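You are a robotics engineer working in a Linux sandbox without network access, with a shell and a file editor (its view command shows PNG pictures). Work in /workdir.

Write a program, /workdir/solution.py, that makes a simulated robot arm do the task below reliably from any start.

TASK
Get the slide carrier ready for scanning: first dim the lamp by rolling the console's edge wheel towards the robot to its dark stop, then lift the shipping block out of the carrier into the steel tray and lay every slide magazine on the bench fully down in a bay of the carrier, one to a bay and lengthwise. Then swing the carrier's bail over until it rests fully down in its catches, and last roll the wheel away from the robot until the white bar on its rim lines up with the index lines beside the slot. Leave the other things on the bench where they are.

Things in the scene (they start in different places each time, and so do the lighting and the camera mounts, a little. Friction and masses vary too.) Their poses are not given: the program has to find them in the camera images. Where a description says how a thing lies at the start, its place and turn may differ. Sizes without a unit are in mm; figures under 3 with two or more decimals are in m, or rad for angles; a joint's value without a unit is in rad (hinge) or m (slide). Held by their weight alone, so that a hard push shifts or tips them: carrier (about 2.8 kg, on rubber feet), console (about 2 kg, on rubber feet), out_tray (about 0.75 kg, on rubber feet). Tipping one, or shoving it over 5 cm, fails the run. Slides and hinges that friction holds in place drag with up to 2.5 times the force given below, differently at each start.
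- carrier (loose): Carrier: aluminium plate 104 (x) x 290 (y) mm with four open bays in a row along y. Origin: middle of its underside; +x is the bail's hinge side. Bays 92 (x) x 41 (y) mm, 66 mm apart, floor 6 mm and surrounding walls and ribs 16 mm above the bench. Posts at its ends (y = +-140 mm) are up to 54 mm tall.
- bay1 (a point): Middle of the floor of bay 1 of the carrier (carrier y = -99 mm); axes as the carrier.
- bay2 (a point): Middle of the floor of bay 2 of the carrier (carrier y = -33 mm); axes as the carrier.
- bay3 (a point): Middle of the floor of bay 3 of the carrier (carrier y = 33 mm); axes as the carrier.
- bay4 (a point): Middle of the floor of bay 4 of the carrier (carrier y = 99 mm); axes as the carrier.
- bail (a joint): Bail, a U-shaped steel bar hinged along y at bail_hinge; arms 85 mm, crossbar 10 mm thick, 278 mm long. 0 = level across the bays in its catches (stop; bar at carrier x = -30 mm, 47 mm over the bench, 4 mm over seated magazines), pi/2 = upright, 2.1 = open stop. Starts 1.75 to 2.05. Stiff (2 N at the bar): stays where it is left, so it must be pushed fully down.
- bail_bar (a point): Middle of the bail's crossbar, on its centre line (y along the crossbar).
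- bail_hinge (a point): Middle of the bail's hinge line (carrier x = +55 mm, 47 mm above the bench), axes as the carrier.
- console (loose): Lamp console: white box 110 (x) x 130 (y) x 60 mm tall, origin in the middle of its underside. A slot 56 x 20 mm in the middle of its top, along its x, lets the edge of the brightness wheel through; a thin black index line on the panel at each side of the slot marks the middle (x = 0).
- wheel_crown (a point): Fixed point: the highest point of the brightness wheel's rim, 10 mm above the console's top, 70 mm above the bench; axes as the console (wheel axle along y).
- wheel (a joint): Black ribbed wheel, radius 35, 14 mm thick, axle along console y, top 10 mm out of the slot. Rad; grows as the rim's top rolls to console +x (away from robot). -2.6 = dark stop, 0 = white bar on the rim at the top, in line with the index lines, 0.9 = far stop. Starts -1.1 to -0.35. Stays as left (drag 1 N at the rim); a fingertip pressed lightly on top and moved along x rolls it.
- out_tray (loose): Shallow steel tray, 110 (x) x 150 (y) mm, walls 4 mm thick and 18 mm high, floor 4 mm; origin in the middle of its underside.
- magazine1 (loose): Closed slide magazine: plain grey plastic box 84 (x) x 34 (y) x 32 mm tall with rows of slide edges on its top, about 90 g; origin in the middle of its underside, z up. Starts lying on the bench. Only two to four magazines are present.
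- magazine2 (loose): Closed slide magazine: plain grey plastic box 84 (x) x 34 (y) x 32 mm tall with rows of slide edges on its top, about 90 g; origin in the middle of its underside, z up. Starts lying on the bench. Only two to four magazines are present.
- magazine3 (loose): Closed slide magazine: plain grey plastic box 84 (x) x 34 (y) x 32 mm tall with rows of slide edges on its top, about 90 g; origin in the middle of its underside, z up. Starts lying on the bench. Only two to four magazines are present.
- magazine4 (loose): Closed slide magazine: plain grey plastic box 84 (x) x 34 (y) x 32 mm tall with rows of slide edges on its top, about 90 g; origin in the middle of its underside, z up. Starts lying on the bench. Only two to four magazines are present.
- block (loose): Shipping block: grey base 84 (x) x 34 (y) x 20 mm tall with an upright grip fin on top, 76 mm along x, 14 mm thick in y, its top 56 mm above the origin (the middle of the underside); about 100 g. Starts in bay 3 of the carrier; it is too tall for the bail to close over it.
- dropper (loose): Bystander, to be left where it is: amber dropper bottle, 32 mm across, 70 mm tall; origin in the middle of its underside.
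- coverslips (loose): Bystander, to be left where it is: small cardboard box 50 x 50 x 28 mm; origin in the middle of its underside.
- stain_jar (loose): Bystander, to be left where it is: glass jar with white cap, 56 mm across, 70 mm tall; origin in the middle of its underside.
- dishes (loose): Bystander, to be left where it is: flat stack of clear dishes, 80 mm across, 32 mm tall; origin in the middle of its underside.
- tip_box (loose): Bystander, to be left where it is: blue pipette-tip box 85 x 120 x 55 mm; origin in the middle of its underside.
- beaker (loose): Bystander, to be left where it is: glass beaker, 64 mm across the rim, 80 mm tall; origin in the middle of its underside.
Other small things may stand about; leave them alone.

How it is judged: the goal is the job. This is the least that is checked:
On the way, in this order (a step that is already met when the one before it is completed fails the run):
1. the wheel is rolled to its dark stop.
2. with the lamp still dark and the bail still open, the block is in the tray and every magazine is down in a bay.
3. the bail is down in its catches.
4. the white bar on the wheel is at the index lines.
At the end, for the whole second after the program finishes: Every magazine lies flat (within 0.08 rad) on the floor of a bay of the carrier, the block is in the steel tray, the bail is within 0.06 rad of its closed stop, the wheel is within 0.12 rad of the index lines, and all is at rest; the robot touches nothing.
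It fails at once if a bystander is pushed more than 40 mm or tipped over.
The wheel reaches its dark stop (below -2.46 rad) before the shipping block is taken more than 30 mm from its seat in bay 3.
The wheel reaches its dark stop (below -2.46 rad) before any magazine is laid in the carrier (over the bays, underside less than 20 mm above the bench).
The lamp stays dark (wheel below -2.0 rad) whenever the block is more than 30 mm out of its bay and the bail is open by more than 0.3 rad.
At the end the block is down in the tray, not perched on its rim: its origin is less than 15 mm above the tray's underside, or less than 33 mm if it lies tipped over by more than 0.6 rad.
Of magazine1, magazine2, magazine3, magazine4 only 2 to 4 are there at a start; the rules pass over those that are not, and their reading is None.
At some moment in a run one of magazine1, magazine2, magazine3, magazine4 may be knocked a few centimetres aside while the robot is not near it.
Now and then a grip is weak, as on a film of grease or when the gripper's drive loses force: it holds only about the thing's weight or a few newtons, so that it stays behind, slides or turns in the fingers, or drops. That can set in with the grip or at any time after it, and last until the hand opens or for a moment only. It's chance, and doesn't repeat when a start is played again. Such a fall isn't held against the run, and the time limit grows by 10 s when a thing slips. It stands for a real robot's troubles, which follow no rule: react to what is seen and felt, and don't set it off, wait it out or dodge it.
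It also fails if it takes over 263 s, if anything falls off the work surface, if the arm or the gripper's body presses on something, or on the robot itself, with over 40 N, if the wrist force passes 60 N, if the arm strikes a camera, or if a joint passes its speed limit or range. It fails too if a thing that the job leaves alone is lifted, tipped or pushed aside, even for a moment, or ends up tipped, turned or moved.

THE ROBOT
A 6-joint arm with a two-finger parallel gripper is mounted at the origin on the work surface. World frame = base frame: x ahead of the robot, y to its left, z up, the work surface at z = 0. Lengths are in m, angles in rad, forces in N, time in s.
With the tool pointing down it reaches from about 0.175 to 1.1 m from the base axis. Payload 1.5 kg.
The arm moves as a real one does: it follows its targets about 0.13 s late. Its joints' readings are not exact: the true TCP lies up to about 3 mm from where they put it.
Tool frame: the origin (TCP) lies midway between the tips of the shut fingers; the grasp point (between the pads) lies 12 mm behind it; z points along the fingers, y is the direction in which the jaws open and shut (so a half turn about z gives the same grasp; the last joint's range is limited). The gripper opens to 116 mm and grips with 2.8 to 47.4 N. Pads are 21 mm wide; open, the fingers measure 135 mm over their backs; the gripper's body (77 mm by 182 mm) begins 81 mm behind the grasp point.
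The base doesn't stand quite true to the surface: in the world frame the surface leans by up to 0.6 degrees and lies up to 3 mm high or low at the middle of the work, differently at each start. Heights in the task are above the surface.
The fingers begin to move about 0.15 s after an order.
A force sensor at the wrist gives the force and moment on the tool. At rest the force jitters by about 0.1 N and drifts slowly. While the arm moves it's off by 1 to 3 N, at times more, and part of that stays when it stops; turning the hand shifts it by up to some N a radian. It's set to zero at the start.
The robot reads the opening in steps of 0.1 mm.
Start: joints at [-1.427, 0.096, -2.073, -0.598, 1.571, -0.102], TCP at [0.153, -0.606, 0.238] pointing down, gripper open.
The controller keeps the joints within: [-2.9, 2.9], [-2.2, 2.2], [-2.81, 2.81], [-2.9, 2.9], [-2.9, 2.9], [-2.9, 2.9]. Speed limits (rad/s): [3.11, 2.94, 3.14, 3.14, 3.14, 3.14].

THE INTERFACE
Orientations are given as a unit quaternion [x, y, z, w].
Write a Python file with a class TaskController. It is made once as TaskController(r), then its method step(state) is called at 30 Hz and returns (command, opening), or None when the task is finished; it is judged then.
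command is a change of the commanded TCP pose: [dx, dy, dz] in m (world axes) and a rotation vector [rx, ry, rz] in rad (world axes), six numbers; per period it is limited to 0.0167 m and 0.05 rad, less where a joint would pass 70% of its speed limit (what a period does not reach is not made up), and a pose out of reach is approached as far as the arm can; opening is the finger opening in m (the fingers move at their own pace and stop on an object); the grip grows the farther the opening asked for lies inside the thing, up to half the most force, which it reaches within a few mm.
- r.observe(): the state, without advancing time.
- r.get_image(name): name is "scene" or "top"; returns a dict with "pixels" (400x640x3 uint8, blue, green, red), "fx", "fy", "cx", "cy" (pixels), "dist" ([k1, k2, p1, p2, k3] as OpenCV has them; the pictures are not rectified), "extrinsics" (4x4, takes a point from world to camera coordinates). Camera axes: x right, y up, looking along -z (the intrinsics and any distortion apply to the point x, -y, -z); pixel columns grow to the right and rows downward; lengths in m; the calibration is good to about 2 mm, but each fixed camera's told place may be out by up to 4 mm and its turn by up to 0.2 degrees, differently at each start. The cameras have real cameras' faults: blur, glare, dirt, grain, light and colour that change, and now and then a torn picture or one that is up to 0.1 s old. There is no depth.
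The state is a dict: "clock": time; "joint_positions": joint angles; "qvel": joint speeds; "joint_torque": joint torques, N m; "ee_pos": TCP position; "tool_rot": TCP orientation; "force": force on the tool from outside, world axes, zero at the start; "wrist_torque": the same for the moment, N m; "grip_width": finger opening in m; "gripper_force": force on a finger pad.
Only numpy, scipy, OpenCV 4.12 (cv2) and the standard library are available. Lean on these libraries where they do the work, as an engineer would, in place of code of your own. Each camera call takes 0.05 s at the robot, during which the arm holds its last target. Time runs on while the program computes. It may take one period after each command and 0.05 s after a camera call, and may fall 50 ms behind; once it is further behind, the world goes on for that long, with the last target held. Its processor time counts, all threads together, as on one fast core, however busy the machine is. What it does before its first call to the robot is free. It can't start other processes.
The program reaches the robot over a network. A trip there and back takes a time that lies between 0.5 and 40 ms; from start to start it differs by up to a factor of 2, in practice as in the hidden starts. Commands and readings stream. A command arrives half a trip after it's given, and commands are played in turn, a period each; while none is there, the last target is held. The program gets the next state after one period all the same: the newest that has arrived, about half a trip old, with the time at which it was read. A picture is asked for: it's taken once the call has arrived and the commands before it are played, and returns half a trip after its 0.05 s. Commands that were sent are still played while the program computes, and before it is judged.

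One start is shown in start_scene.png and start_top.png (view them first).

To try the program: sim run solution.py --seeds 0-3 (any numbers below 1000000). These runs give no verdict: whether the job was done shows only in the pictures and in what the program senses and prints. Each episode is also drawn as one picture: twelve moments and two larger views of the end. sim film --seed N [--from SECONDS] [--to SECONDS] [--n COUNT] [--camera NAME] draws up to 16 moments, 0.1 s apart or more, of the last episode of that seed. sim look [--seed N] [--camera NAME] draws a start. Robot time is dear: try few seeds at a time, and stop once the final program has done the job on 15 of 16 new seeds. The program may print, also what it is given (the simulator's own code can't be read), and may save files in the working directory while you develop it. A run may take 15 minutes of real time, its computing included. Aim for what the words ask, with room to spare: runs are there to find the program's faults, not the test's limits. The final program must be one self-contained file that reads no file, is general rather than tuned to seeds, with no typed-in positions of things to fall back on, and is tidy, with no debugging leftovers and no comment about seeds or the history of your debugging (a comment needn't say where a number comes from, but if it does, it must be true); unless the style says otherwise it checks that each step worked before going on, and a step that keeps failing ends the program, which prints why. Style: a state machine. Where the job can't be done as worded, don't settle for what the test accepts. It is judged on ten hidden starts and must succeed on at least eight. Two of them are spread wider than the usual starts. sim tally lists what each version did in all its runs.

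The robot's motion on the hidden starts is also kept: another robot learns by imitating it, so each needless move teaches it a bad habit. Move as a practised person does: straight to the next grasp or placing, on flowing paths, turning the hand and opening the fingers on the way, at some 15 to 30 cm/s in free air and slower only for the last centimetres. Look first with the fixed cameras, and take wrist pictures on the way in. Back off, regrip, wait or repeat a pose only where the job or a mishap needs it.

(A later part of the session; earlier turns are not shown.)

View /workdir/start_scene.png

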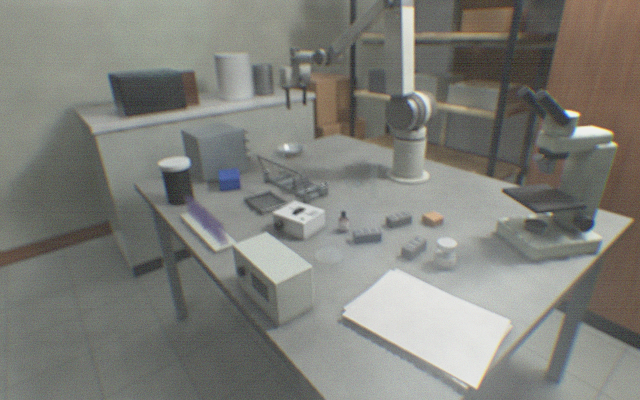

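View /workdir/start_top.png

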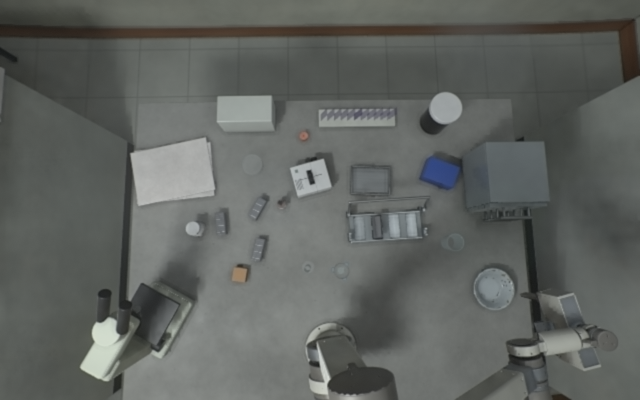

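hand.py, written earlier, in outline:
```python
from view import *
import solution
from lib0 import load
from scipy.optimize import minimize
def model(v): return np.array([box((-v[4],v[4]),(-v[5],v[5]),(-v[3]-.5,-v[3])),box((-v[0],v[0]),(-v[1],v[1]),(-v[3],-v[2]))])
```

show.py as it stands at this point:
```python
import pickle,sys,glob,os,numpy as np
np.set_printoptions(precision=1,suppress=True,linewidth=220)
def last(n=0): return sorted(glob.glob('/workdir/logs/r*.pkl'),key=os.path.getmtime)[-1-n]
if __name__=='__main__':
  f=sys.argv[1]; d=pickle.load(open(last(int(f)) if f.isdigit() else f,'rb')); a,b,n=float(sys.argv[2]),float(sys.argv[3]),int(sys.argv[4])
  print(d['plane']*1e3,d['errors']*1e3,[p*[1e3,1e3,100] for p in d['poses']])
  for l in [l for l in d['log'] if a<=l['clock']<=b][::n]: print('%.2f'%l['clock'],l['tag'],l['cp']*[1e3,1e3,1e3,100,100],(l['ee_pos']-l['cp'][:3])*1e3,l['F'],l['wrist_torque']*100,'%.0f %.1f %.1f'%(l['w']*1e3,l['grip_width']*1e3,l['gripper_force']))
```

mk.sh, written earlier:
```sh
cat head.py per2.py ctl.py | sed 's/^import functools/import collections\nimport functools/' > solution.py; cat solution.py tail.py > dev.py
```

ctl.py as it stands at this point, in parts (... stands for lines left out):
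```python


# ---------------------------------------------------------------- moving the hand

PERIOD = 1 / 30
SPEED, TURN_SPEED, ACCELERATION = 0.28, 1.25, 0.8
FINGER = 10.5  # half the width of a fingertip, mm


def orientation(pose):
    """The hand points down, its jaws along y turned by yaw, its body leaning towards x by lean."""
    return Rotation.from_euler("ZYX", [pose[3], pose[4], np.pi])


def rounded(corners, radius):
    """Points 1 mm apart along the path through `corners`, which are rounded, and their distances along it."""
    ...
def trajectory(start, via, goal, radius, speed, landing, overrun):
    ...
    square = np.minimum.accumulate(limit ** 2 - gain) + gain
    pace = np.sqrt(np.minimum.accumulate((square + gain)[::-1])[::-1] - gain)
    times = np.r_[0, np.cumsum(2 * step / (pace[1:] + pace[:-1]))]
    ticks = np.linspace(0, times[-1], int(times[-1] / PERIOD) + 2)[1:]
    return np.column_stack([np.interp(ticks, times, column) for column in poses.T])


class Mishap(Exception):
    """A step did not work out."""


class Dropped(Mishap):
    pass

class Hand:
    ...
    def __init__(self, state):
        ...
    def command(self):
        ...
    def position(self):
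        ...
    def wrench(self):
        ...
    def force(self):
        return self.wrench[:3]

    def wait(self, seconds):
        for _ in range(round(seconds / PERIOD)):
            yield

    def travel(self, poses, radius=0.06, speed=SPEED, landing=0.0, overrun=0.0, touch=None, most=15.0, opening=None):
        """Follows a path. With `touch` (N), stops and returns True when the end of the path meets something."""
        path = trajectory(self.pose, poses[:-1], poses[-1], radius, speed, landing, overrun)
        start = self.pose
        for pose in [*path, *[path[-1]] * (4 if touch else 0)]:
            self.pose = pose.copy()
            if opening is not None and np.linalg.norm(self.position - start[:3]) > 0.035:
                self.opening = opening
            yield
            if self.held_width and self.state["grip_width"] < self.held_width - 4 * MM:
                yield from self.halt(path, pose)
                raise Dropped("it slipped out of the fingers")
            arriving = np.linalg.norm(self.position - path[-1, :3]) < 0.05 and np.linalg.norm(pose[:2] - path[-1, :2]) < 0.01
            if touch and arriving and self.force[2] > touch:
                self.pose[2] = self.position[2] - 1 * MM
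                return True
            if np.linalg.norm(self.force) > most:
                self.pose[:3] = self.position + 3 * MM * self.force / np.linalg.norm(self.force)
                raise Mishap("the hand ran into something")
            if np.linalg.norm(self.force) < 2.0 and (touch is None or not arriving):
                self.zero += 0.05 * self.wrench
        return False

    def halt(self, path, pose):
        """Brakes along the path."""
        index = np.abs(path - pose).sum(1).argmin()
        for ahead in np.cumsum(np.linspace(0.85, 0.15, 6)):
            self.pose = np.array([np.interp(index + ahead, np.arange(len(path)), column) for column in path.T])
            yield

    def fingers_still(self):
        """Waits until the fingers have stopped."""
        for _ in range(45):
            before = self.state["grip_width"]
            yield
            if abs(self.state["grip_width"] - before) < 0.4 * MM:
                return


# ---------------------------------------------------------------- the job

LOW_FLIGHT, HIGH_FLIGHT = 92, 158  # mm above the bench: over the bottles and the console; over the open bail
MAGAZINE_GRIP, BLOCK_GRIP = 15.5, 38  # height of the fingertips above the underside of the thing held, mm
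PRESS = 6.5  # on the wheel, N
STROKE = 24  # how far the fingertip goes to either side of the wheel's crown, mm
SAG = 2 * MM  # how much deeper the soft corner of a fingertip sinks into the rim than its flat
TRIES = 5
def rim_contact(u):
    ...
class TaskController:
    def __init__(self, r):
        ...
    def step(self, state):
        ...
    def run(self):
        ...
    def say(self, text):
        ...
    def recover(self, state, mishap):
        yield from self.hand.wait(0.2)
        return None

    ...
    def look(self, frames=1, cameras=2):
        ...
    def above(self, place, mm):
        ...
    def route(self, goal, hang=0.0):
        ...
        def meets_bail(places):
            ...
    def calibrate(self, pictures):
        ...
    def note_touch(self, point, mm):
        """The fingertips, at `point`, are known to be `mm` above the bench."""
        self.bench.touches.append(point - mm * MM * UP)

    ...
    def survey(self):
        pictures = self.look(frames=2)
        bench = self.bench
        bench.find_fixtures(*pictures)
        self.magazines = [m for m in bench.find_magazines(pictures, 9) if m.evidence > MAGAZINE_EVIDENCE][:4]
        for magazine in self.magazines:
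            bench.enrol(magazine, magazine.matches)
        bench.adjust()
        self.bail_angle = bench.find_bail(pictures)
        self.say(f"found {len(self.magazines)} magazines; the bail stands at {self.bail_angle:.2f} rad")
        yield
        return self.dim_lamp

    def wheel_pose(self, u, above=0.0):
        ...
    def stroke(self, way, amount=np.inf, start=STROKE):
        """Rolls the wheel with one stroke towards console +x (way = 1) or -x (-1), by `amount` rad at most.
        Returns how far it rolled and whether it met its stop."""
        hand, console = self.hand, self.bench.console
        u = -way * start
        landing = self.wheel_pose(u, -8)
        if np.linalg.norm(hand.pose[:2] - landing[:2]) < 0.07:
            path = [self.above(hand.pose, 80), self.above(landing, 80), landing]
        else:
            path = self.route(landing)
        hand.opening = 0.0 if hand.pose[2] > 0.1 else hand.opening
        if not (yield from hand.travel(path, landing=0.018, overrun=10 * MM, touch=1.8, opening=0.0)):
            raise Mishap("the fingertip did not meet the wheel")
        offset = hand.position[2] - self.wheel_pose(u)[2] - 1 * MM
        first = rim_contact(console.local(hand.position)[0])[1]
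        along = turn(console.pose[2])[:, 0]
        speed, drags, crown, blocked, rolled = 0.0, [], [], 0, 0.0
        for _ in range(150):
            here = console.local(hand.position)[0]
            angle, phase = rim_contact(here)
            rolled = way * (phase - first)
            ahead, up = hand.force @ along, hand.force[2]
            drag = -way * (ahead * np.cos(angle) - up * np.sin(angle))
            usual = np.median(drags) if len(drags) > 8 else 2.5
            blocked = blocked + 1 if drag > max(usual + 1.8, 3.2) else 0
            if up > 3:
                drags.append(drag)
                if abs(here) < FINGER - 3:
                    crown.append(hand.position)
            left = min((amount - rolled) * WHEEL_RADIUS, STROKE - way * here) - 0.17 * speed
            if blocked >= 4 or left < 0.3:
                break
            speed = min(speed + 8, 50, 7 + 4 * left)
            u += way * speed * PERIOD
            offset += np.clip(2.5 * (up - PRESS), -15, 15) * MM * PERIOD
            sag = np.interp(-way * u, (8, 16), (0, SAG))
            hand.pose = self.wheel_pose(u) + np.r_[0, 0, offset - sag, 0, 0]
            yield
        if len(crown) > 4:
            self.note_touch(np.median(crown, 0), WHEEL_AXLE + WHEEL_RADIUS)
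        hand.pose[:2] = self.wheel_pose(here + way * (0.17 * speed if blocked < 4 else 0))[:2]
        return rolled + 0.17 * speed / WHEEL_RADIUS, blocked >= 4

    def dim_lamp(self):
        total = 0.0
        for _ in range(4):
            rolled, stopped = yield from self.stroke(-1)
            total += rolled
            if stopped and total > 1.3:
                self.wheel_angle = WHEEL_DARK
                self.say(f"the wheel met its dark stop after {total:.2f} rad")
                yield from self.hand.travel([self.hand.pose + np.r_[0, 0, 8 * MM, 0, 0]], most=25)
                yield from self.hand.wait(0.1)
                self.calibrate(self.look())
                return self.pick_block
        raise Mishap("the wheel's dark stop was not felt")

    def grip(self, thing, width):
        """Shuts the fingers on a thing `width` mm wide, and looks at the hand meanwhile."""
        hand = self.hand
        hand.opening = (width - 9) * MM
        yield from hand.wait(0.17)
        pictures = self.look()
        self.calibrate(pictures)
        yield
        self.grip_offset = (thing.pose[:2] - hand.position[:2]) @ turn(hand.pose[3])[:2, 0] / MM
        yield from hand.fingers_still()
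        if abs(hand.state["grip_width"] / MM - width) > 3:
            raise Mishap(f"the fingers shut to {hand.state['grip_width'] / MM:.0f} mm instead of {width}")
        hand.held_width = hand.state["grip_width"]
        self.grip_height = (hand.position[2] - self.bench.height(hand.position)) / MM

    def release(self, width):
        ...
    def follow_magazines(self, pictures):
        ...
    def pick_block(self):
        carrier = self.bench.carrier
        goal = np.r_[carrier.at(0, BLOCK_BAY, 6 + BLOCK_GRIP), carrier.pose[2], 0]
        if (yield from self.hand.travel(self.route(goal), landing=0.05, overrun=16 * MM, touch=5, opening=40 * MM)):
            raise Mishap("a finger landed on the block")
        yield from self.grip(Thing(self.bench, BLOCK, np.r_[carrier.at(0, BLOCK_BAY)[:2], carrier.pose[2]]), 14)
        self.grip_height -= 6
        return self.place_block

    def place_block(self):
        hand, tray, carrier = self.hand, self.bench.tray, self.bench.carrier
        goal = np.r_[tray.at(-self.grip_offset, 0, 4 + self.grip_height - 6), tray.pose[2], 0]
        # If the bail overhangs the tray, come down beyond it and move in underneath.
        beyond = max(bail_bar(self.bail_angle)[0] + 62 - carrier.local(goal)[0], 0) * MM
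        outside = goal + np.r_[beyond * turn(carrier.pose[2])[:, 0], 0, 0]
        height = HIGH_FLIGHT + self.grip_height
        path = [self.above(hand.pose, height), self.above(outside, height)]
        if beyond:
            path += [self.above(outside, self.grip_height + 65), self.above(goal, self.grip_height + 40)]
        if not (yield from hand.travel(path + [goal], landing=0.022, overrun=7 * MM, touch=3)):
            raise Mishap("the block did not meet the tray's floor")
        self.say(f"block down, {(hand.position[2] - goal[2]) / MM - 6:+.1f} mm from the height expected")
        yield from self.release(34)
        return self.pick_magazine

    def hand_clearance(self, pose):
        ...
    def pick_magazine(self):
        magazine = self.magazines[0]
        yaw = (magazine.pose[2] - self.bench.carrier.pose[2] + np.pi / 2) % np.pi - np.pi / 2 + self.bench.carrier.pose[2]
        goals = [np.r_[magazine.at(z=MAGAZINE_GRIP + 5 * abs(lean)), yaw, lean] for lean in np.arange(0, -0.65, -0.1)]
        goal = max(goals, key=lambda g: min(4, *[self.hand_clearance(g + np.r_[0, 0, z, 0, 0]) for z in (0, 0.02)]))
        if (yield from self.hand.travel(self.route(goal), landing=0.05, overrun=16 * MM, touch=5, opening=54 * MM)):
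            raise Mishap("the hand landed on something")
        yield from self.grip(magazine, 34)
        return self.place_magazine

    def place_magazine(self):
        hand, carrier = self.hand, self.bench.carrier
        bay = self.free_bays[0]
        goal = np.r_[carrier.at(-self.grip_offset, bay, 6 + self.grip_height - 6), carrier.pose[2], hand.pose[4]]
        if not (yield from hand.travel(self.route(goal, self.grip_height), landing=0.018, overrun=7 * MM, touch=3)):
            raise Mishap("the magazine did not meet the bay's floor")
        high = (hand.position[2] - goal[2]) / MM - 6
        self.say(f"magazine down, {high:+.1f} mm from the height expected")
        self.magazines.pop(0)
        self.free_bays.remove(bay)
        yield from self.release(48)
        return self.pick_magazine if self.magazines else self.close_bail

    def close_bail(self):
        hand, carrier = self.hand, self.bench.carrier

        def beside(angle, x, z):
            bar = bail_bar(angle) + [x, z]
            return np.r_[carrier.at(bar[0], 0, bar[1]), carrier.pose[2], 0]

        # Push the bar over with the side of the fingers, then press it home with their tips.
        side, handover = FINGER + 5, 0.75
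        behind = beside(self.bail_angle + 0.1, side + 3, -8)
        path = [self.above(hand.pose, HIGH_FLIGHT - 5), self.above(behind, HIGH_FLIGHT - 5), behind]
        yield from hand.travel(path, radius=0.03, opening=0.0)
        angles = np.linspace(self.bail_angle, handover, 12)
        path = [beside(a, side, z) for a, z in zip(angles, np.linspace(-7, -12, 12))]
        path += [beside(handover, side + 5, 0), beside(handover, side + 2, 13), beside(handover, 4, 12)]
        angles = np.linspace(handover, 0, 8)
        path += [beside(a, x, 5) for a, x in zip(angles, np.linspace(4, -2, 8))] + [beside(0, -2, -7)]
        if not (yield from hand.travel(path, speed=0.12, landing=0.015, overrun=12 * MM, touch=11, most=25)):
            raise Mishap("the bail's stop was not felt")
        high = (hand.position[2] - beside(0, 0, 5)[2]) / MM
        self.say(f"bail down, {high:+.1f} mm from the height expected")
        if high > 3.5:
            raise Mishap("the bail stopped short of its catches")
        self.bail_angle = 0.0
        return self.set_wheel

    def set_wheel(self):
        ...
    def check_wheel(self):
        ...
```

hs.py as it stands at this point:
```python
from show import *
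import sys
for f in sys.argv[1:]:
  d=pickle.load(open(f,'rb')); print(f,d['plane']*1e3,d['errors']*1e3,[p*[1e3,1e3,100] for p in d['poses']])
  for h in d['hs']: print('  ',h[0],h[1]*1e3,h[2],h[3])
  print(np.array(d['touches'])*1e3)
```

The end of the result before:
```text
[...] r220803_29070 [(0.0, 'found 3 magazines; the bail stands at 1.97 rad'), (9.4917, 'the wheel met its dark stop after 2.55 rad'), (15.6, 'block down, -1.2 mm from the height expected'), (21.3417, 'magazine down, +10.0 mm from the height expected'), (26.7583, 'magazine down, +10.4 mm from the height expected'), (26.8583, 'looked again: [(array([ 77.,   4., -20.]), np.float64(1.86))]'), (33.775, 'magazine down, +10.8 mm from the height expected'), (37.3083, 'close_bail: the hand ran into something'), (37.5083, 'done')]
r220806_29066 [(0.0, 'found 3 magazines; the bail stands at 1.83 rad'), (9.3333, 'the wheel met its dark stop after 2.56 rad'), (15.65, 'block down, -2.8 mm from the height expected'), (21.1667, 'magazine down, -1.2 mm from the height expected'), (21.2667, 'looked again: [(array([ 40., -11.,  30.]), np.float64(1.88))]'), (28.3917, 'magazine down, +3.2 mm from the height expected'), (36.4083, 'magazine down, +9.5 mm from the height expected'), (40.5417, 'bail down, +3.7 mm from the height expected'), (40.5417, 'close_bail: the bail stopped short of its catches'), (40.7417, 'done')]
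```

```bash
cd /workdir && cp ctl.py ctl_old.py && python3 - <<'E'
s=open('ctl.py').read()
a=s.index('    def travel(self'); b=s.index('    def halt(self')
s=s[:a]+'''    def travel(self, poses, radius=0.06, speed=SPEED, landing=0.0, overrun=0.0, touch=None, most=15.0, opening=None):
        """Follows a path, and takes up `opening` once under way. With `touch` (N), stops when the end of
        the path meets something, and returns that contact."""
        path = trajectory(self.pose, poses[:-1], poses[-1], radius, speed, landing, overrun)
        start, load, felt = self.position, np.linalg.norm(self.force), []
        for pose in [*path, *[path[-1]] * (5 if touch else 0)]:
            self.pose = pose.copy()
            gone = np.linalg.norm(self.position - start)
            if opening is not None and gone > 0.03:
                self.opening = opening
            yield
            if self.held_width and self.state["grip_width"] < self.held_width - 4 * MM:
                yield from self.halt(path, pose)
                raise Dropped("it slipped out of the fingers")
            force = np.linalg.norm(self.force)
            if touch and np.linalg.norm(self.position - path[-1, :3]) < overrun + 0.012 and gone > 0.002 * (load > 2):
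                felt = felt + [(self.position, self.wrench)] if self.force[2] > TOUCH else []
                if self.force[2] > touch:
                    return (yield from self.ease_off(felt))
            if force > most + (load if gone < 0.01 else 0):
                self.pose[:3] = self.position + 4 * MM * self.force / force
                raise Mishap("the hand ran into something")
            if force < 2.5 and not felt:
                self.zero += 0.1 * self.wrench
        return Contact(felt[0][0], None, False) if felt else None

    def ease_off(self, felt):
        """Stops a descent. The joints stick, so the load only comes off if the order is for a step back."""
        self.pose[2] = self.position[2] + 1.5 * MM
        wrenches = [self.wrench]
        for _ in range(3):
            yield
            wrenches.append(self.wrench)
        self.pose[2] = self.position[2]
        force, moment = np.sum(wrenches, 0).reshape(2, 3)
        moment = moment - np.cross(orientation(self.pose).apply(SENSOR * UP), force)
        return Contact(felt[0][0], np.cross(UP, moment) / force[2], True)

'''+s[b:]
s=s.replace('''class Mishap(Exception):''','''# Where the fingertips were when a touch began, where it bears relative to them, and whether it became firm.
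Contact = collections.namedtuple("Contact", "place lever firm")


class Mishap(Exception):''')
s=s.replace('''FINGER = 10.5  # half the width of a fingertip, mm
''','''FINGER = 10.5  # half the width of a fingertip, mm
SENSOR = 0.25  # from the force sensor to the underside of what the fingers hold, m
TOUCH = 1.5  # the lightest touch that stands out from the force sensor's errors, N
''')
s=s.replace('''        self.bench.touches.append(point - mm * MM * UP)''','''        self.bench.note_touch(point - mm * MM * UP)''')
s=s.replace('''        self.bail_angle = bench.find_bail(pictures)
''','''        self.bail_angle = bench.bail_angle
''')
s=s.replace('''        if not (yield from hand.travel(path, landing=0.018, overrun=10 * MM, touch=1.8, opening=0.0)):''','''        if not (yield from hand.travel(path, landing=0.018, overrun=10 * MM, touch=1.8, opening=0.0)):''')
s=s.replace('''                yield from self.hand.travel([self.hand.pose + np.r_[0, 0, 8 * MM, 0, 0]], most=25)
                yield from self.hand.wait(0.1)
''','''                self.hand.pose[2] += 2 * MM
                yield from self.hand.wait(0.1)
''')
s=s.replace('''        hand.opening = (width - 9) * MM''','''        hand.opening = (width - 9) * MM''')
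s=s.replace('''landing=0.05, overrun=16 * MM, touch=5, opening=40 * MM''','''landing=0.035, overrun=17 * MM, touch=4, opening=40 * MM''')
s=s.replace('''landing=0.05, overrun=16 * MM, touch=5, opening=54 * MM''','''landing=0.035, overrun=17 * MM, touch=4, opening=54 * MM''')
a=s.index('        if not (yield from hand.travel(path + [goal]'); b=s.index('        yield from self.release(34)')
s=s[:a]+'''        contact = yield from hand.travel(path + [goal], landing=0.014, overrun=9 * MM, touch=3)
        if not contact:
            raise Mishap("the block did not meet the tray's floor")
        self.say(f"block down, {(contact.place[2] - goal[2]) / MM - 6:+.1f} mm from the height expected {contact.lever}")
        self.bench.note_touch(contact.place - 4 * MM * UP, self.grip_place - 6 * MM * UP)
'''+s[b:]
s=s.replace('''        self.grip_height = (hand.position[2]''','''        self.grip_place = hand.position
        self.grip_height = (hand.position[2]''')
a=s.index('    def place_magazine(self)'); b=s.index('        self.magazines.pop(0)')
s=s[:a]+'''    def place_magazine(self):
        hand, carrier = self.hand, self.bench.carrier
        bay = self.free_bays[0]
        axes = turn(carrier.pose[2])
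        floor = carrier.at(-self.grip_offset, bay, 6 + self.grip_height)
        goal = np.r_[floor - 5 * MM * UP, carrier.pose[2], hand.pose[4]]
        path = self.route(goal, self.grip_height)
        for _ in range(5):
            contact = yield from hand.travel(path, radius=0.06, landing=0.013, overrun=16 * MM, touch=3.5)
            if not contact or not contact.firm:
                raise Mishap("the magazine gave way in the fingers")
            high = (contact.place[2] - floor[2]) / MM
            lever = contact.lever @ axes / MM
            self.say(f"magazine down, {high:+.1f} mm from the height expected, lever {lever.round()} err {((hand.position - goal[:3]) @ axes / MM).round(1)}")
            if high < 5:
                break
            away = -lever / [42, 17, 1]
            shift = np.r_[axes @ away * 4.5 * MM / max(abs(away).max(), 0.1), 0, 0]
            goal = goal + shift
            raised = np.r_[goal[:2], contact.place[2] + 4 * MM, goal[3:]]
            path = [raised - shift, raised, goal]
        else:
            raise Mishap("the magazine would not go into its bay")
        self.bench.note_touch(contact.place - 6 * MM * UP, self.grip_place)
'''+s[b:]
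a=s.index('        path += [beside(handover, side + 5, 0)'); b=s.index('        self.say(f"bail down')
s=s[:a]+'''        path += [beside(handover, side + 8, -2), beside(handover, side + 6, 17), beside(handover, 4, 15)]
        angles = np.linspace(handover, 0, 8)
        path += [beside(a, x, 5) for a, x in zip(angles, np.linspace(4, -2, 8))] + [beside(0, -2, -2)]
        contact = yield from hand.travel(path, speed=0.11, landing=0.008, overrun=9 * MM, touch=8, most=25)
        if not contact or not contact.firm:
            raise Mishap("the bail's stop was not felt")
        high = (hand.position[2] - beside(0, 0, 5)[2]) / MM
'''+s[b:]
s=s.replace('''        yield from self.hand.wait(0.2)
        return None
''','''        yield from self.hand.wait(0.4)
        self.look()
        return None
''')
open('ctl.py','w').write(s)
s=open('hs.py').read().replace("print(np.array(d['touches'])*1e3)","print([(f[0],(f[1:]*1e3).round(),round(z*1e3,1),round((z-f@d['plane'])*1e3,1)) for f,z in d['touches']])")
open('hs.py','w').write(s)
E
sh mk.sh && sim run dev.py --seeds 100-102
```

```text
seed 100: ran (20.27 s, 1.14 s of it while the program computed)
  peaks (forces smoothed over 0.04 s; joint_speed as a share of its limit): {'wrist_N': 31.05, 'joint_speed': 0.3}
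  printed:
       0.0 s  found 2 magazines; the bail stands at 2.01 rad
       9.3 s  the wheel met its dark stop after 2.33 rad
      15.9 s  block down, -1.8 mm from the height expected [-0.00748854 -0.00567563  0.        ]
      16.0 s  looked again: [(array([35., 15.,  4.]), np.float64(1.52))]
      18.5 s  pick_magazine: the hand landed on something
      18.9 s  done
    logs/r221265_1397.pkl
seed 101: ran (44.76 s, 1.14 s of it while the program computed)
  peaks (forces smoothed over 0.04 s; joint_speed as a share of its limit): {'wrist_N': 35.29, 'joint_speed': 0.34}
  printed:
       0.0 s  found 3 magazines; the bail stands at 1.97 rad
       9.4 s  the wheel met its dark stop after 1.98 rad
      16.1 s  block down, -0.4 mm from the height expected [-0.00828132 -0.0114799   0.        ]
      23.9 s  magazine down, +3.9 mm from the height expected, lever [ 24. -14.   0.] err [ 1.3 -0.9  8.9]
      30.9 s  magazine down, -0.5 mm from the height expected, lever [-17. -10.   0.] err [ 1.6 -1.2  4.5]
      39.2 s  magazine down, -0.5 mm from the height expected, lever [-2.  9.  0.] err [ 1.4 -1.3  4.5]
      43.0 s  close_bail: the hand ran into something
      43.4 s  done
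    logs/r221288_1398.pkl
seed 102: ran (40.25 s, 1.27 s of it while the program computed)
  peaks (forces smoothed over 0.04 s; joint_speed as a share of its limit): {'wrist_N': 37.36, 'joint_speed': 0.34}
  printed:
       0.0 s  found 2 magazines; the bail stands at 1.97 rad
       9.5 s  the wheel met its dark stop after 1.91 rad
      16.1 s  block down, -0.8 mm from the height expected [-0.00108137  0.00478788  0.        ]
      16.1 s  looked again: [(array([36., 32., 62.]), np.float64(1.87))]
      23.4 s  magazine down, +8.9 mm from the height expected, lever [-38.  23.   0.] err [ 1.  -0.9 12.8]
      25.1 s  magazine down, -0.8 mm from the height expected, lever [ 17. -16.   0.] err [ 0.8 -0.3  3.8]
      33.2 s  magazine down, +8.6 mm from the height expected, lever [44.  3.  0.] err [ 1.1 -1.1 13. ]
      34.7 s  magazine down, -0.0 mm from the height expected, lever [-12.  14.   0.] err [ 0.6 -0.7  4.6]
      38.4 s  close_bail: the hand ran into something
      38.8 s  done
    logs/r221284_1400.pkl
seed 100 drawn, picture: /workdir/pics/film_65_100.png
seed 101 drawn, picture: /workdir/pics/film_65_101.png
seed 102 drawn, picture: /workdir/pics/film_65_102.png
3 run
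```

```bash
cd /workdir && export OMP_NUM_THREADS=1 OPENBLAS_NUM_THREADS=1 && python3 show.py logs/r221288_1398.pkl 39.2 43.2 2; python3 show.py logs/r221265_1397.pkl 17.5 19 2; python3 hs.py logs/r221288_1398.pkl logs/r221284_1400.pkl
```

View /workdir/pics/film_65_100.png

```text
[-3.4  5.7 -5.9] [[-0.1  0.  -0.7 -0.2  0.3  0.6]
 [-0.4  0.9 -1.3 -0.5 -1.1  0.4]] [array([654.2,  78.6,  13.2]), array([ 454.2, -152.1,    1.8]), array([ 633.5, -307.7,    1.4]), array([515.6, 175.4, -24.7]), array([396.1, 167.4,  45.3]), array([551.9, 294.8,   7.5])]
39.22 place_magazine/release/wait [ 454.9 -185.1   18.9    1.8    0. ] [ 1.4 -1.3  0. ] [-1.5  0.6  6.9] [27.3 45.  -3.6] 48 33.9 23.6
39.28 place_magazine/release/wait [ 454.9 -185.1   18.9    1.8    0. ] [ 1.4 -1.3  0.3] [ 0.2 -0.4  1.2] [-1.  -2.4 -1.6] 48 33.9 23.6
39.35 place_magazine/release/fingers_still [ 454.9 -185.1   18.9    1.8    0. ] [ 1.1 -1.1  0.1] [ 0.4 -0.1  2.2] [-0.6 -2.8 -2.5] 48 33.9 23.6
39.42 place_magazine/release/fingers_still [ 454.9 -185.1   18.9    1.8    0. ] [ 0.8 -0.9 -0.1] [ 0.1 -0.1  1.3] [ 3.1 -2.8 -2. ] 48 36.7 0.0
39.48 place_magazine/release/fingers_still [ 454.9 -185.1   18.9    1.8    0. ] [ 0.5 -0.8 -0.3] [-0. -0.  1.] [ 1.5 -2.5 -2.2] 48 43.8 0.0
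39.55 place_magazine/release/fingers_still [ 454.9 -185.1   18.9    1.8    0. ] [ 0.6 -0.8 -0.1] [ 0.1 -0.   1.1] [ 2.1 -1.  -2.9] 48 47.0 0.0
39.62 close_bail/travel [ 454.9 -185.1   19.7    1.8    0. ] [ 0.7 -0.8 -0.4] [0.1 0.1 1.1] [ 0.8 -1.7 -1.4] 48 47.7 0.0
39.68 close_bail/travel [ 454.9 -185.1   23.3    1.8    0. ] [ 0.8 -0.9 -3.6] [0.1 0.2 0.8] [ 2.1 -0.7 -2.5] 48 48.0 0.0
39.75 close_bail/travel [ 454.9 -185.1   30.4    1.8    0. ] [  0.7  -0.8 -10.1] [-0.  -0.   0.4] [ 1.1 -1.2 -3.4] 48 48.0 0.0
39.82 close_bail/travel [ 454.9 -185.1   41.     1.8    0. ] [  0.4  -0.7 -18.5] [-0.4  0.3 -0.4] [ 2.9 -1.8 -3.7] 48 48.0 0.0
39.88 close_bail/travel [ 454.9 -185.1   55.     1.8    0. ] [  0.5  -0.7 -26.9] [ 0.3 -0.2  0.2] [ 2.6 -1.1 -2.5] 48 48.0 0.0
39.95 close_bail/travel [ 454.9 -185.1   72.3    1.8    0. ] [  0.9  -0.9 -34.9] [0.  0.1 0.6] [ 2.8 -1.5 -0.9] 48 48.0 0.0
40.02 close_bail/travel [ 454.9 -185.1   90.6    1.8    0. ] [  0.8  -1.  -40.6] [ 0.1 -0.3  0.8] [ 0.7 -4.3 -3.4] 0 48.0 0.0
40.08 close_bail/travel [ 454.9 -185.1  108.7    1.8    0. ] [  0.1  -0.5 -43.4] [ 1.2 -0.2  0.2] [ 2.5 -2.  -2.4] 0 48.0 0.0
40.15 close_bail/travel [ 455.  -185.   124.4    1.8    0. ] [ -1.6   0.3 -42.1] [-0.1  0.4 -0. ] [ 2.9  1.2 -2.5] 0 48.0 0.0
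40.22 close_bail/travel [ 457.7 -184.2  136.4    1.8    0. ] [ -5.   -0.1 -36.2] [-0.3 -0.3  1. ] [ 4.6  0.8 -2.9] 0 45.2 0.0
40.28 close_bail/travel [ 463.6 -182.4  144.4    1.8    0. ] [-10.2  -2.3 -26.8] [0.  0.5 0.5] [ 3.2  1.  -2. ] 0 37.9 0.0
40.35 close_bail/travel [ 472.8 -179.5  149.2    1.8    0. ] [-17.3  -6.2 -16.8] [-0.4 -0.5  1. ] [-2.   2.7 -2.7] 0 29.6 0.0
40.42 close_bail/travel [ 485.8 -175.5  150.5    1.8    0. ] [-26.  -10.4  -7.6] [-0.2 -1.2  0.2] [ 1.   4.9 -2.8] 0 20.8 0.0
40.48 close_bail/travel [ 502.2 -170.5  150.6    1.8    0. ] [-34.8 -13.7  -1.1] [-0.8 -0.3 -0.6] [-1.   8.1 -2.3] 0 12.2 0.0
40.55 close_bail/travel [ 519.7 -165.1  150.7    1.8    0. ] [-40.4 -15.9   3.4] [-0.4  0.3  1. ] [ 0.1  4.  -2.2] 0 4.0 0.0
40.62 close_bail/travel [ 536.3 -159.9  150.7    1.8    0. ] [-42.2 -16.5   4.8] [-0.4  0.5  1. ] [ 1.1  1.1 -2.7] 0 1.0 0.0
40.68 close_bail/travel [ 549.7 -155.8  149.8    1.8    0. ] [-39.  -15.4   5.5] [0.3 1.  0.1] [ 2.2 -1.1 -2.8] 0 0.4 0.0
40.75 close_bail/travel [ 559.3 -152.8  145.6    1.8    0. ] [-31.9 -13.1   9.2] [ 1.   0.4 -0.2] [ 2.2 -2.6 -2.9] 0 0.4 0.0
40.82 close_bail/travel [ 565.4 -150.9  138.3    1.8    0. ] [-22.8 -10.6  15.8] [0.6 0.7 0.5] [ 3.6 -8.5 -3.2] 0 0.4 0.0
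40.88 close_bail/travel [ 568.2 -150.1  127.8    1.8    0. ] [-14.6  -7.6  23.1] [0.9 0.8 0.1] [ 4.4 -6.9 -2.4] 0 0.4 0.0
40.95 close_bail/travel [ 568.4 -150.   119.     1.8    0. ] [-7.3 -5.1 25.9] [ 0.5 -0.2 -0.1] [ 5.  -7.5 -2.3] 0 0.4 0.0
41.02 close_bail/travel [ 568.4 -150.   113.5    1.8    0. ] [-2.7 -3.9 22.9] [ 0.7 -0.3 -0.2] [ 3.5 -8.2 -2. ] 0 0.4 0.0
41.08 close_bail/travel [ 568.4 -150.   111.5    1.8    0. ] [-1.1 -3.4 15.6] [-0.3  0.1 -0.5] [ 2.6 -4.3 -2.3] 0 0.4 0.0
41.15 close_bail/travel [ 566.5 -150.   112.3    1.8    0. ] [ 2.3 -3.6  8.1] [-0.2 -0.4 -0.7] [ 1.1 -3.4 -2.9] 0 0.4 0.0
41.22 close_bail/travel [ 561.3 -150.1  114.5    1.8    0. ] [ 8.2 -3.6  2.2] [ 0.1 -0.6 -0.4] [ 0.6 -5.6 -2. ] 0 0.4 0.0
41.28 close_bail/travel [ 554.5 -150.3  117.1    1.8    0. ] [14.2 -3.  -1.6] [ 0.2 -0.4  0.7] [  0.9 -10.9  -3.2] 0 0.4 0.0
41.35 close_bail/travel [ 547.4 -150.4  119.     1.8    0. ] [17.2 -1.3 -4.5] [-0.2 -0.2 -0.2] [ 0.5 -5.7 -3.1] 0 0.4 0.0
41.42 close_bail/travel [ 540.2 -150.5  120.3    1.8    0. ] [18.3  1.  -4.5] [-0.6 -0.1 -0.2] [ 1.7 -5.1 -2.6] 0 0.4 0.0
41.48 close_bail/travel [ 532.9 -150.6  120.9    1.8    0. ] [18.7  2.1 -2.5] [ 3.5 -2.7 -1.4] [-63.1 -86.6   1.4] 0 0.4 2.0
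41.55 close_bail/travel [ 525.6 -150.8  120.9    1.8    0. ] [18.9  1.9  0.2] [ 3.4 -1.4 -1.5] [-27.2 -83.4  -1.3] 0 0.4 1.9
41.62 close_bail/travel [ 518.3 -150.9  120.3    1.8    0. ] [18.9  1.7  2.4] [4.2 0.4 1.6] [  5.3 -96.2  -2.4] 0 0.4 2.3
41.68 close_bail/travel [ 511.1 -151.   119.     1.8    0. ] [19.   1.3  4.4] [4.4 2.3 4.1] [ 47.5 -95.4  -4.5] 0 0.4 2.3
41.75 close_bail/travel [ 504.1 -151.2  117.2    1.8    0. ] [18.9  0.8  6.1] [4.2 1.  4.5] [ 34.2 -85.   -2. ] 0 0.4 2.1
41.82 close_bail/travel [ 497.2 -151.3  114.8    1.8    0. ] [18.3  0.4  7.2] [3.2 1.2 4.6] [ 11.8 -76.6  -1.6] 0 0.4 1.9
41.88 close_bail/travel [ 490.5 -151.4  111.8    1.8    0. ] [17.1  0.2  7.9] [2.8 0.1 4. ] [  4.5 -69.2  -0.8] 0 0.4 1.7
41.95 close_bail/travel [ 484.1 -151.5  108.2    1.8    0. ] [15.9  0.2  8.5] [2.7 0.8 3.7] [  5.1 -63.1  -1.3] 0 0.4 1.6
42.02 close_bail/travel [ 478.  -151.6  104.2    1.8    0. ] [14.8  0.   9.3] [2.6 0.8 3.7] [  2.2 -58.6  -1.8] 0 0.4 1.4
42.08 close_bail/travel [ 472.3 -151.7   99.7    1.8    0. ] [13.8 -0.1 10.2] [ 2.9 -0.4  3.3] [  3.3 -55.1  -2.8] 0 0.4 1.4
42.15 close_bail/travel [ 467.2 -151.8   95.1    1.8    0. ] [12.5 -0.1 10.9] [2.6 0.1 2.8] [  2.3 -50.8  -0.1] 0 0.4 1.3
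42.22 close_bail/travel [ 464.6 -151.9   92.5    1.8    0. ] [ 9.6 -0.3 10. ] [2.  0.4 2.3] [ 11.  -53.7  -3.4] 0 0.4 1.4
42.28 close_bail/travel [ 466.1 -151.8   94.7    1.8    0. ] [ 3.3 -0.4  4.6] [ 5.3  1.2 -1.4] [   3.1 -117.7   -4.9] 0 0.4 2.8
42.35 close_bail/travel [ 469.1 -151.8  100.5    1.8    0. ] [-3.4 -0.5 -4.4] [ 4.  -0.9 -1. ] [ -27.6 -100.8   -2.5] 0 0.4 2.5
42.42 close_bail/travel [ 469.7 -151.8  107.7    1.8    0. ] [ -5.   -0.5 -12.4] [ 3.8 -0.8 -1.1] [-19.8 -81.9  -1.7] 0 0.4 1.8
42.48 close_bail/travel [ 468.1 -151.8  114.7    1.8    0. ] [ -4.1  -0.1 -19. ] [ 9.1 -3.9 -9.1] [ -84.5 -208.8   -0. ] 0 0.4 4.7
42.55 close_bail/travel [ 463.5 -151.9  118.1    1.8    0. ] [ -0.4   0.5 -19.1] [  8.9   0.3 -10.4] [  -4.4 -204.5   -6.8] 0 0.4 4.5
42.62 close_bail/travel [ 456.4 -152.   117.6    1.8    0. ] [  6.3   0.8 -12.1] [ 6.4  0.3 -6. ] [   3.2 -154.6   -9.3] 0 0.4 3.4
42.68 close_bail/travel [ 451.6 -152.1  114.4    1.8    0. ] [11.2  0.1 -1.4] [0.1 0.3 0.5] [ 0.  -5.8 -2.8] 0 0.4 0.0
42.75 close_bail/travel [ 450.6 -152.1  108.8    1.8    0. ] [10.2 -1.1  9.2] [0.3 0.1 1.6] [-1.  -7.  -2.2] 0 0.4 0.0
42.82 close_bail/travel [ 446.8 -152.2  102.7    1.8    0. ] [ 8.2 -0.7 13.8] [-0.6 -0.   0.7] [ 2.4  1.  -1. ] 0 0.4 0.0
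42.88 close_bail/travel [ 442.  -152.3   97.1    1.8    0. ] [ 8.7 -0.3 15.3] [-0.1  0.4  0.2] [ 3.2  1.3 -3.7] 0 0.4 0.0
42.95 recover/wait [ 445.5 -152.1  110.7    1.8    0. ] [ 2.4 -0.9 -3.1] [-22.4   8.3  29.1] [182.9 500.8   0.7] 0 0.4 14.3
43.02 recover/wait [ 445.5 -152.1  110.7    1.8    0. ] [ -4.3  -0.8 -10.3] [-12.1  -3.2  11. ] [-70.7 248.8  -3.1] 0 0.4 6.3
43.08 recover/wait [ 445.5 -152.1  110.7    1.8    0. ] [ -6.    0.2 -10.6] [ 0.6 -0.   0. ] [-0.5 -8.2 -1.9] 0 0.4 0.0
43.15 recover/wait [ 445.5 -152.1  110.7    1.8    0. ] [-6.7  0.7 -7.7] [-0.7  0.5 -0.9] [ 4.   2.2 -3.4] 0 0.4 0.0
[-2.9 -1.3  1.8] [[ 1.9  2.7 -0.4 -2.3  2.1  1. ]
 [ 1.6 -0.2 -3.2 -2.   1.2 -1.3]] [array([651.1,  73.1, -13.4]), array([ 466.4, -237.8,  -10.5]), array([ 686.2, -129.4,    0.8]), array([629.4, 342.6, -31.7]), array([454.8, 112.3, -41.8])]
17.50 pick_magazine/travel [547.2  52.7  89.1 -36.6   0. ] [ 26.  -35.7   1. ] [-0.1 -0.2 -0.7] [ 0.7 -2.1  1.5] 54 53.9 0.0
17.57 pick_magazine/travel [536.   67.4  89.2 -39.    0. ] [ 26.  -35.7   1. ] [0.5 0.1 0.7] [ 1.5 -1.7 -1.4] 54 53.9 0.0
17.63 pick_magazine/travel [524.8  82.   89.2 -40.7   0. ] [ 26.  -35.7   1. ] [0.  0.4 0.2] [ 1.9 -2.4 -0.5] 54 53.9 0.0
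17.70 pick_magazine/travel [514.5  95.6  87.4 -41.4   0. ] [ 25.1 -34.6   2.7] [-0.1 -0.3  1. ] [ 0.6 -1.3 -0.1] 54 53.9 0.0
17.77 pick_magazine/travel [506.1 106.7  83.1 -41.4   0. ] [ 22.5 -31.1   7. ] [-0.6  0.9  0.9] [ 0.6  0.9 -1.4] 54 53.9 0.0
17.83 pick_magazine/travel [499.3 115.5  76.  -41.4   0. ] [ 18.9 -26.   13.4] [-0.2  0.7  0.6] [2.8 1.  0.3] 54 53.9 0.0
17.90 pick_magazine/travel [494.7 121.6  66.7 -41.4   0. ] [ 14.8 -20.   19.9] [-0.6  0.4 -0.5] [ 5.4  0.8 -0.2] 54 53.9 0.0
17.97 pick_magazine/travel [492.2 124.9  57.7 -41.4   0. ] [ 10.6 -13.3  25.1] [-0.6  0.1  0.7] [5.  3.2 0.4] 54 53.9 0.0
18.03 pick_magazine/travel [491.  126.5  50.1 -41.4   0. ] [ 7.1 -7.4 26.3] [0.  1.3 0.6] [ 6.6  1.2 -1.1] 54 53.9 0.0
18.10 pick_magazine/travel [490.4 127.2  43.9 -41.4   0. ] [ 3.9 -3.5 23.5] [ 0.1  0.3 -0.6] [ 2.9  1.9 -0.2] 54 53.9 0.0
18.17 pick_magazine/travel [490.2 127.5  39.  -41.4   0. ] [ 1.6 -1.4 19.5] [ 0.1 -0.2 -0.9] [ 4.1  1.6 -0.1] 54 53.9 0.0
18.23 pick_magazine/travel [490.2 127.5  35.  -41.4   0. ] [ 0.4 -0.5 15.9] [-0.2 -0.6 -0.9] [3.1 0.9 0.5] 54 53.9 0.0
18.30 pick_magazine/travel [490.2 127.5  31.9 -41.4   0. ] [ 0.4 -0.1 13.1] [ 0.2 -1.  -0.3] [ 2.7 -3.   0.7] 54 53.9 0.0
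18.37 pick_magazine/travel/ease_off [490.2 127.5  42.9 -41.4   0. ] [ 2.2 -0.1 -1.5] [ 0.7 -6.2 26.2] [-20.5 -35.7  -7.4] 54 53.9 10.3
18.43 pick_magazine/travel/ease_off [490.2 127.5  42.9 -41.4   0. ] [ 5.2  0.1 -2.5] [ 3.3 -6.8 33. ] [  -8.2 -106.8  -17.8] 54 53.9 12.5
18.50 recover/wait [490.2 127.5  40.3 -41.4   0. ] [ 3.3 -0.   0.3] [ 0.7 -2.  11. ] [ 12.8 -29.5  -5. ] 54 53.9 4.2
18.57 recover/wait [490.2 127.5  40.3 -41.4   0. ] [ 1.1 -0.3  1.4] [ 0.2 -0.6  0.1] [ 0.1 -0.3  1.7] 54 53.9 0.0
18.63 recover/wait [490.2 127.5  40.3 -41.4   0. ] [ 1.1 -0.3  1.8] [-0.2 -0.6 -0.9] [-1.   1.8  1.3] 54 53.9 0.0
18.70 recover/wait [490.2 127.5  40.3 -41.4   0. ] [ 1.1 -0.3  1.8] [-0.2 -0.5 -0.4] [ 1.2  0.6 -0.3] 54 53.9 0.0
18.77 recover/wait [490.2 127.5  40.3 -41.4   0. ] [ 1.2 -0.3  1.8] [ 0.  -0.4 -0.3] [ 0.1 -2.2  0.6] 54 53.9 0.0
18.83 recover/wait [490.2 127.5  40.3 -41.4   0. ] [ 1.2 -0.3  1.8] [ 0.  -0.5 -0.2] [ 0.1 -1.3  0.1] 54 53.9 0.0
logs/r221288_1398.pkl [-3.4  5.7 -5.9] [[-0.1  0.  -0.7 -0.2  0.3  0.6]
 [-0.4  0.9 -1.3 -0.5 -1.1  0.4]] [array([654.2,  78.6,  13.2]), array([ 454.2, -152.1,    1.8]), array([ 633.5, -307.7,    1.4]), array([515.6, 175.4, -24.7]), array([396.1, 167.4,  45.3]), array([551.9, 294.8,   7.5])]
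   0 [665.   80.1 221.1] [-0.1 -0.8] [0.3 0.3]
   1 [665.   80.1 221.1] [-0.6  0.2] [0.4 0.3]
   0 [ 455.8 -119.2  195.8] [-1.4  1.1] [0.3 0.3]
   1 [ 455.8 -119.2  195.8] [ 0.2 -0. ] [0.3 0.2]
   0 [397.7 168.1 165.4] [0.1 0. ] [0.3 0.3]
   1 [397.7 168.1 165.4] [-0.1 -0.1] [0.3 0.3]
   0 [516.1 175.3 166. ] [0.3 0.1] [0.2 0.2]
   1 [516.1 175.3 166. ] [0.1 0.4] [0.3 0.3]
   0 [551.8 294.3 164.9] [-0.   0.1] [0.2 0.2]
   1 [551.8 294.3 164.9] [0.1 0.2] [0.3 0.3]
[(np.float64(1.0), array([154.,  77.]), np.float64(-2.3), np.float64(0.6)), (np.float64(0.0), array([ 179., -188.]), np.float64(1.6), np.float64(-0.5)), (np.float64(0.0), array([  56., -221.]), np.float64(5.3), np.float64(3.6)), (np.float64(0.0), array([ -61., -295.]), np.float64(1.1), np.float64(-0.2)), (np.float64(0.0), array([ -97., -480.]), np.float64(1.8), np.float64(-0.5))]
logs/r221284_1400.pkl [-4.5  2.1  5. ] [[-2.  -1.2  0.7  1.3 -0.2 -1.3]
 [ 1.1 -0.8 -2.8  0.4 -0.5  0.3]] [array([661.7,  77.6,  -9.4]), array([ 550.6, -286.6,   -5.1]), array([ 709.6, -105.1,   16.3]), array([401.1, 200. , -55.4]), array([474.7, 302.5,  26.7])]
   0 [676.1  78.8 218.9] [-0.1 -0.3] [0.3 0.3]
   1 [676.1  78.8 218.9] [-0.3  0.4] [0.3 0.3]
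   0 [ 553.8 -253.1  192.5] [-0.1  0.6] [0.4 0.3]
   1 [ 553.8 -253.1  192.5] [-0.1 -0.2] [0.3 0.3]
   0 [437.6 232.1 166.5] [0.  0.3] [0.2 0.2]
   1 [437.6 232.1 166.5] [-0.   0.4] [0.2 0.2]
   0 [475.1 302.2 166.5] [0.2 0.3] [0.3 0.2]
   1 [475.1 302.2 166.5] [0. 0.] [0.3 0.3]
[(np.float64(1.0), array([162.,  82.]), np.float64(-3.0), np.float64(0.8)), (np.float64(0.0), array([157., 148.]), np.float64(0.5), np.float64(-0.5)), (np.float64(0.0), array([ 121., -424.]), np.float64(-2.1), np.float64(-0.2)), (np.float64(0.0), array([  73., -557.]), np.float64(-2.7), np.float64(-0.0))]
```

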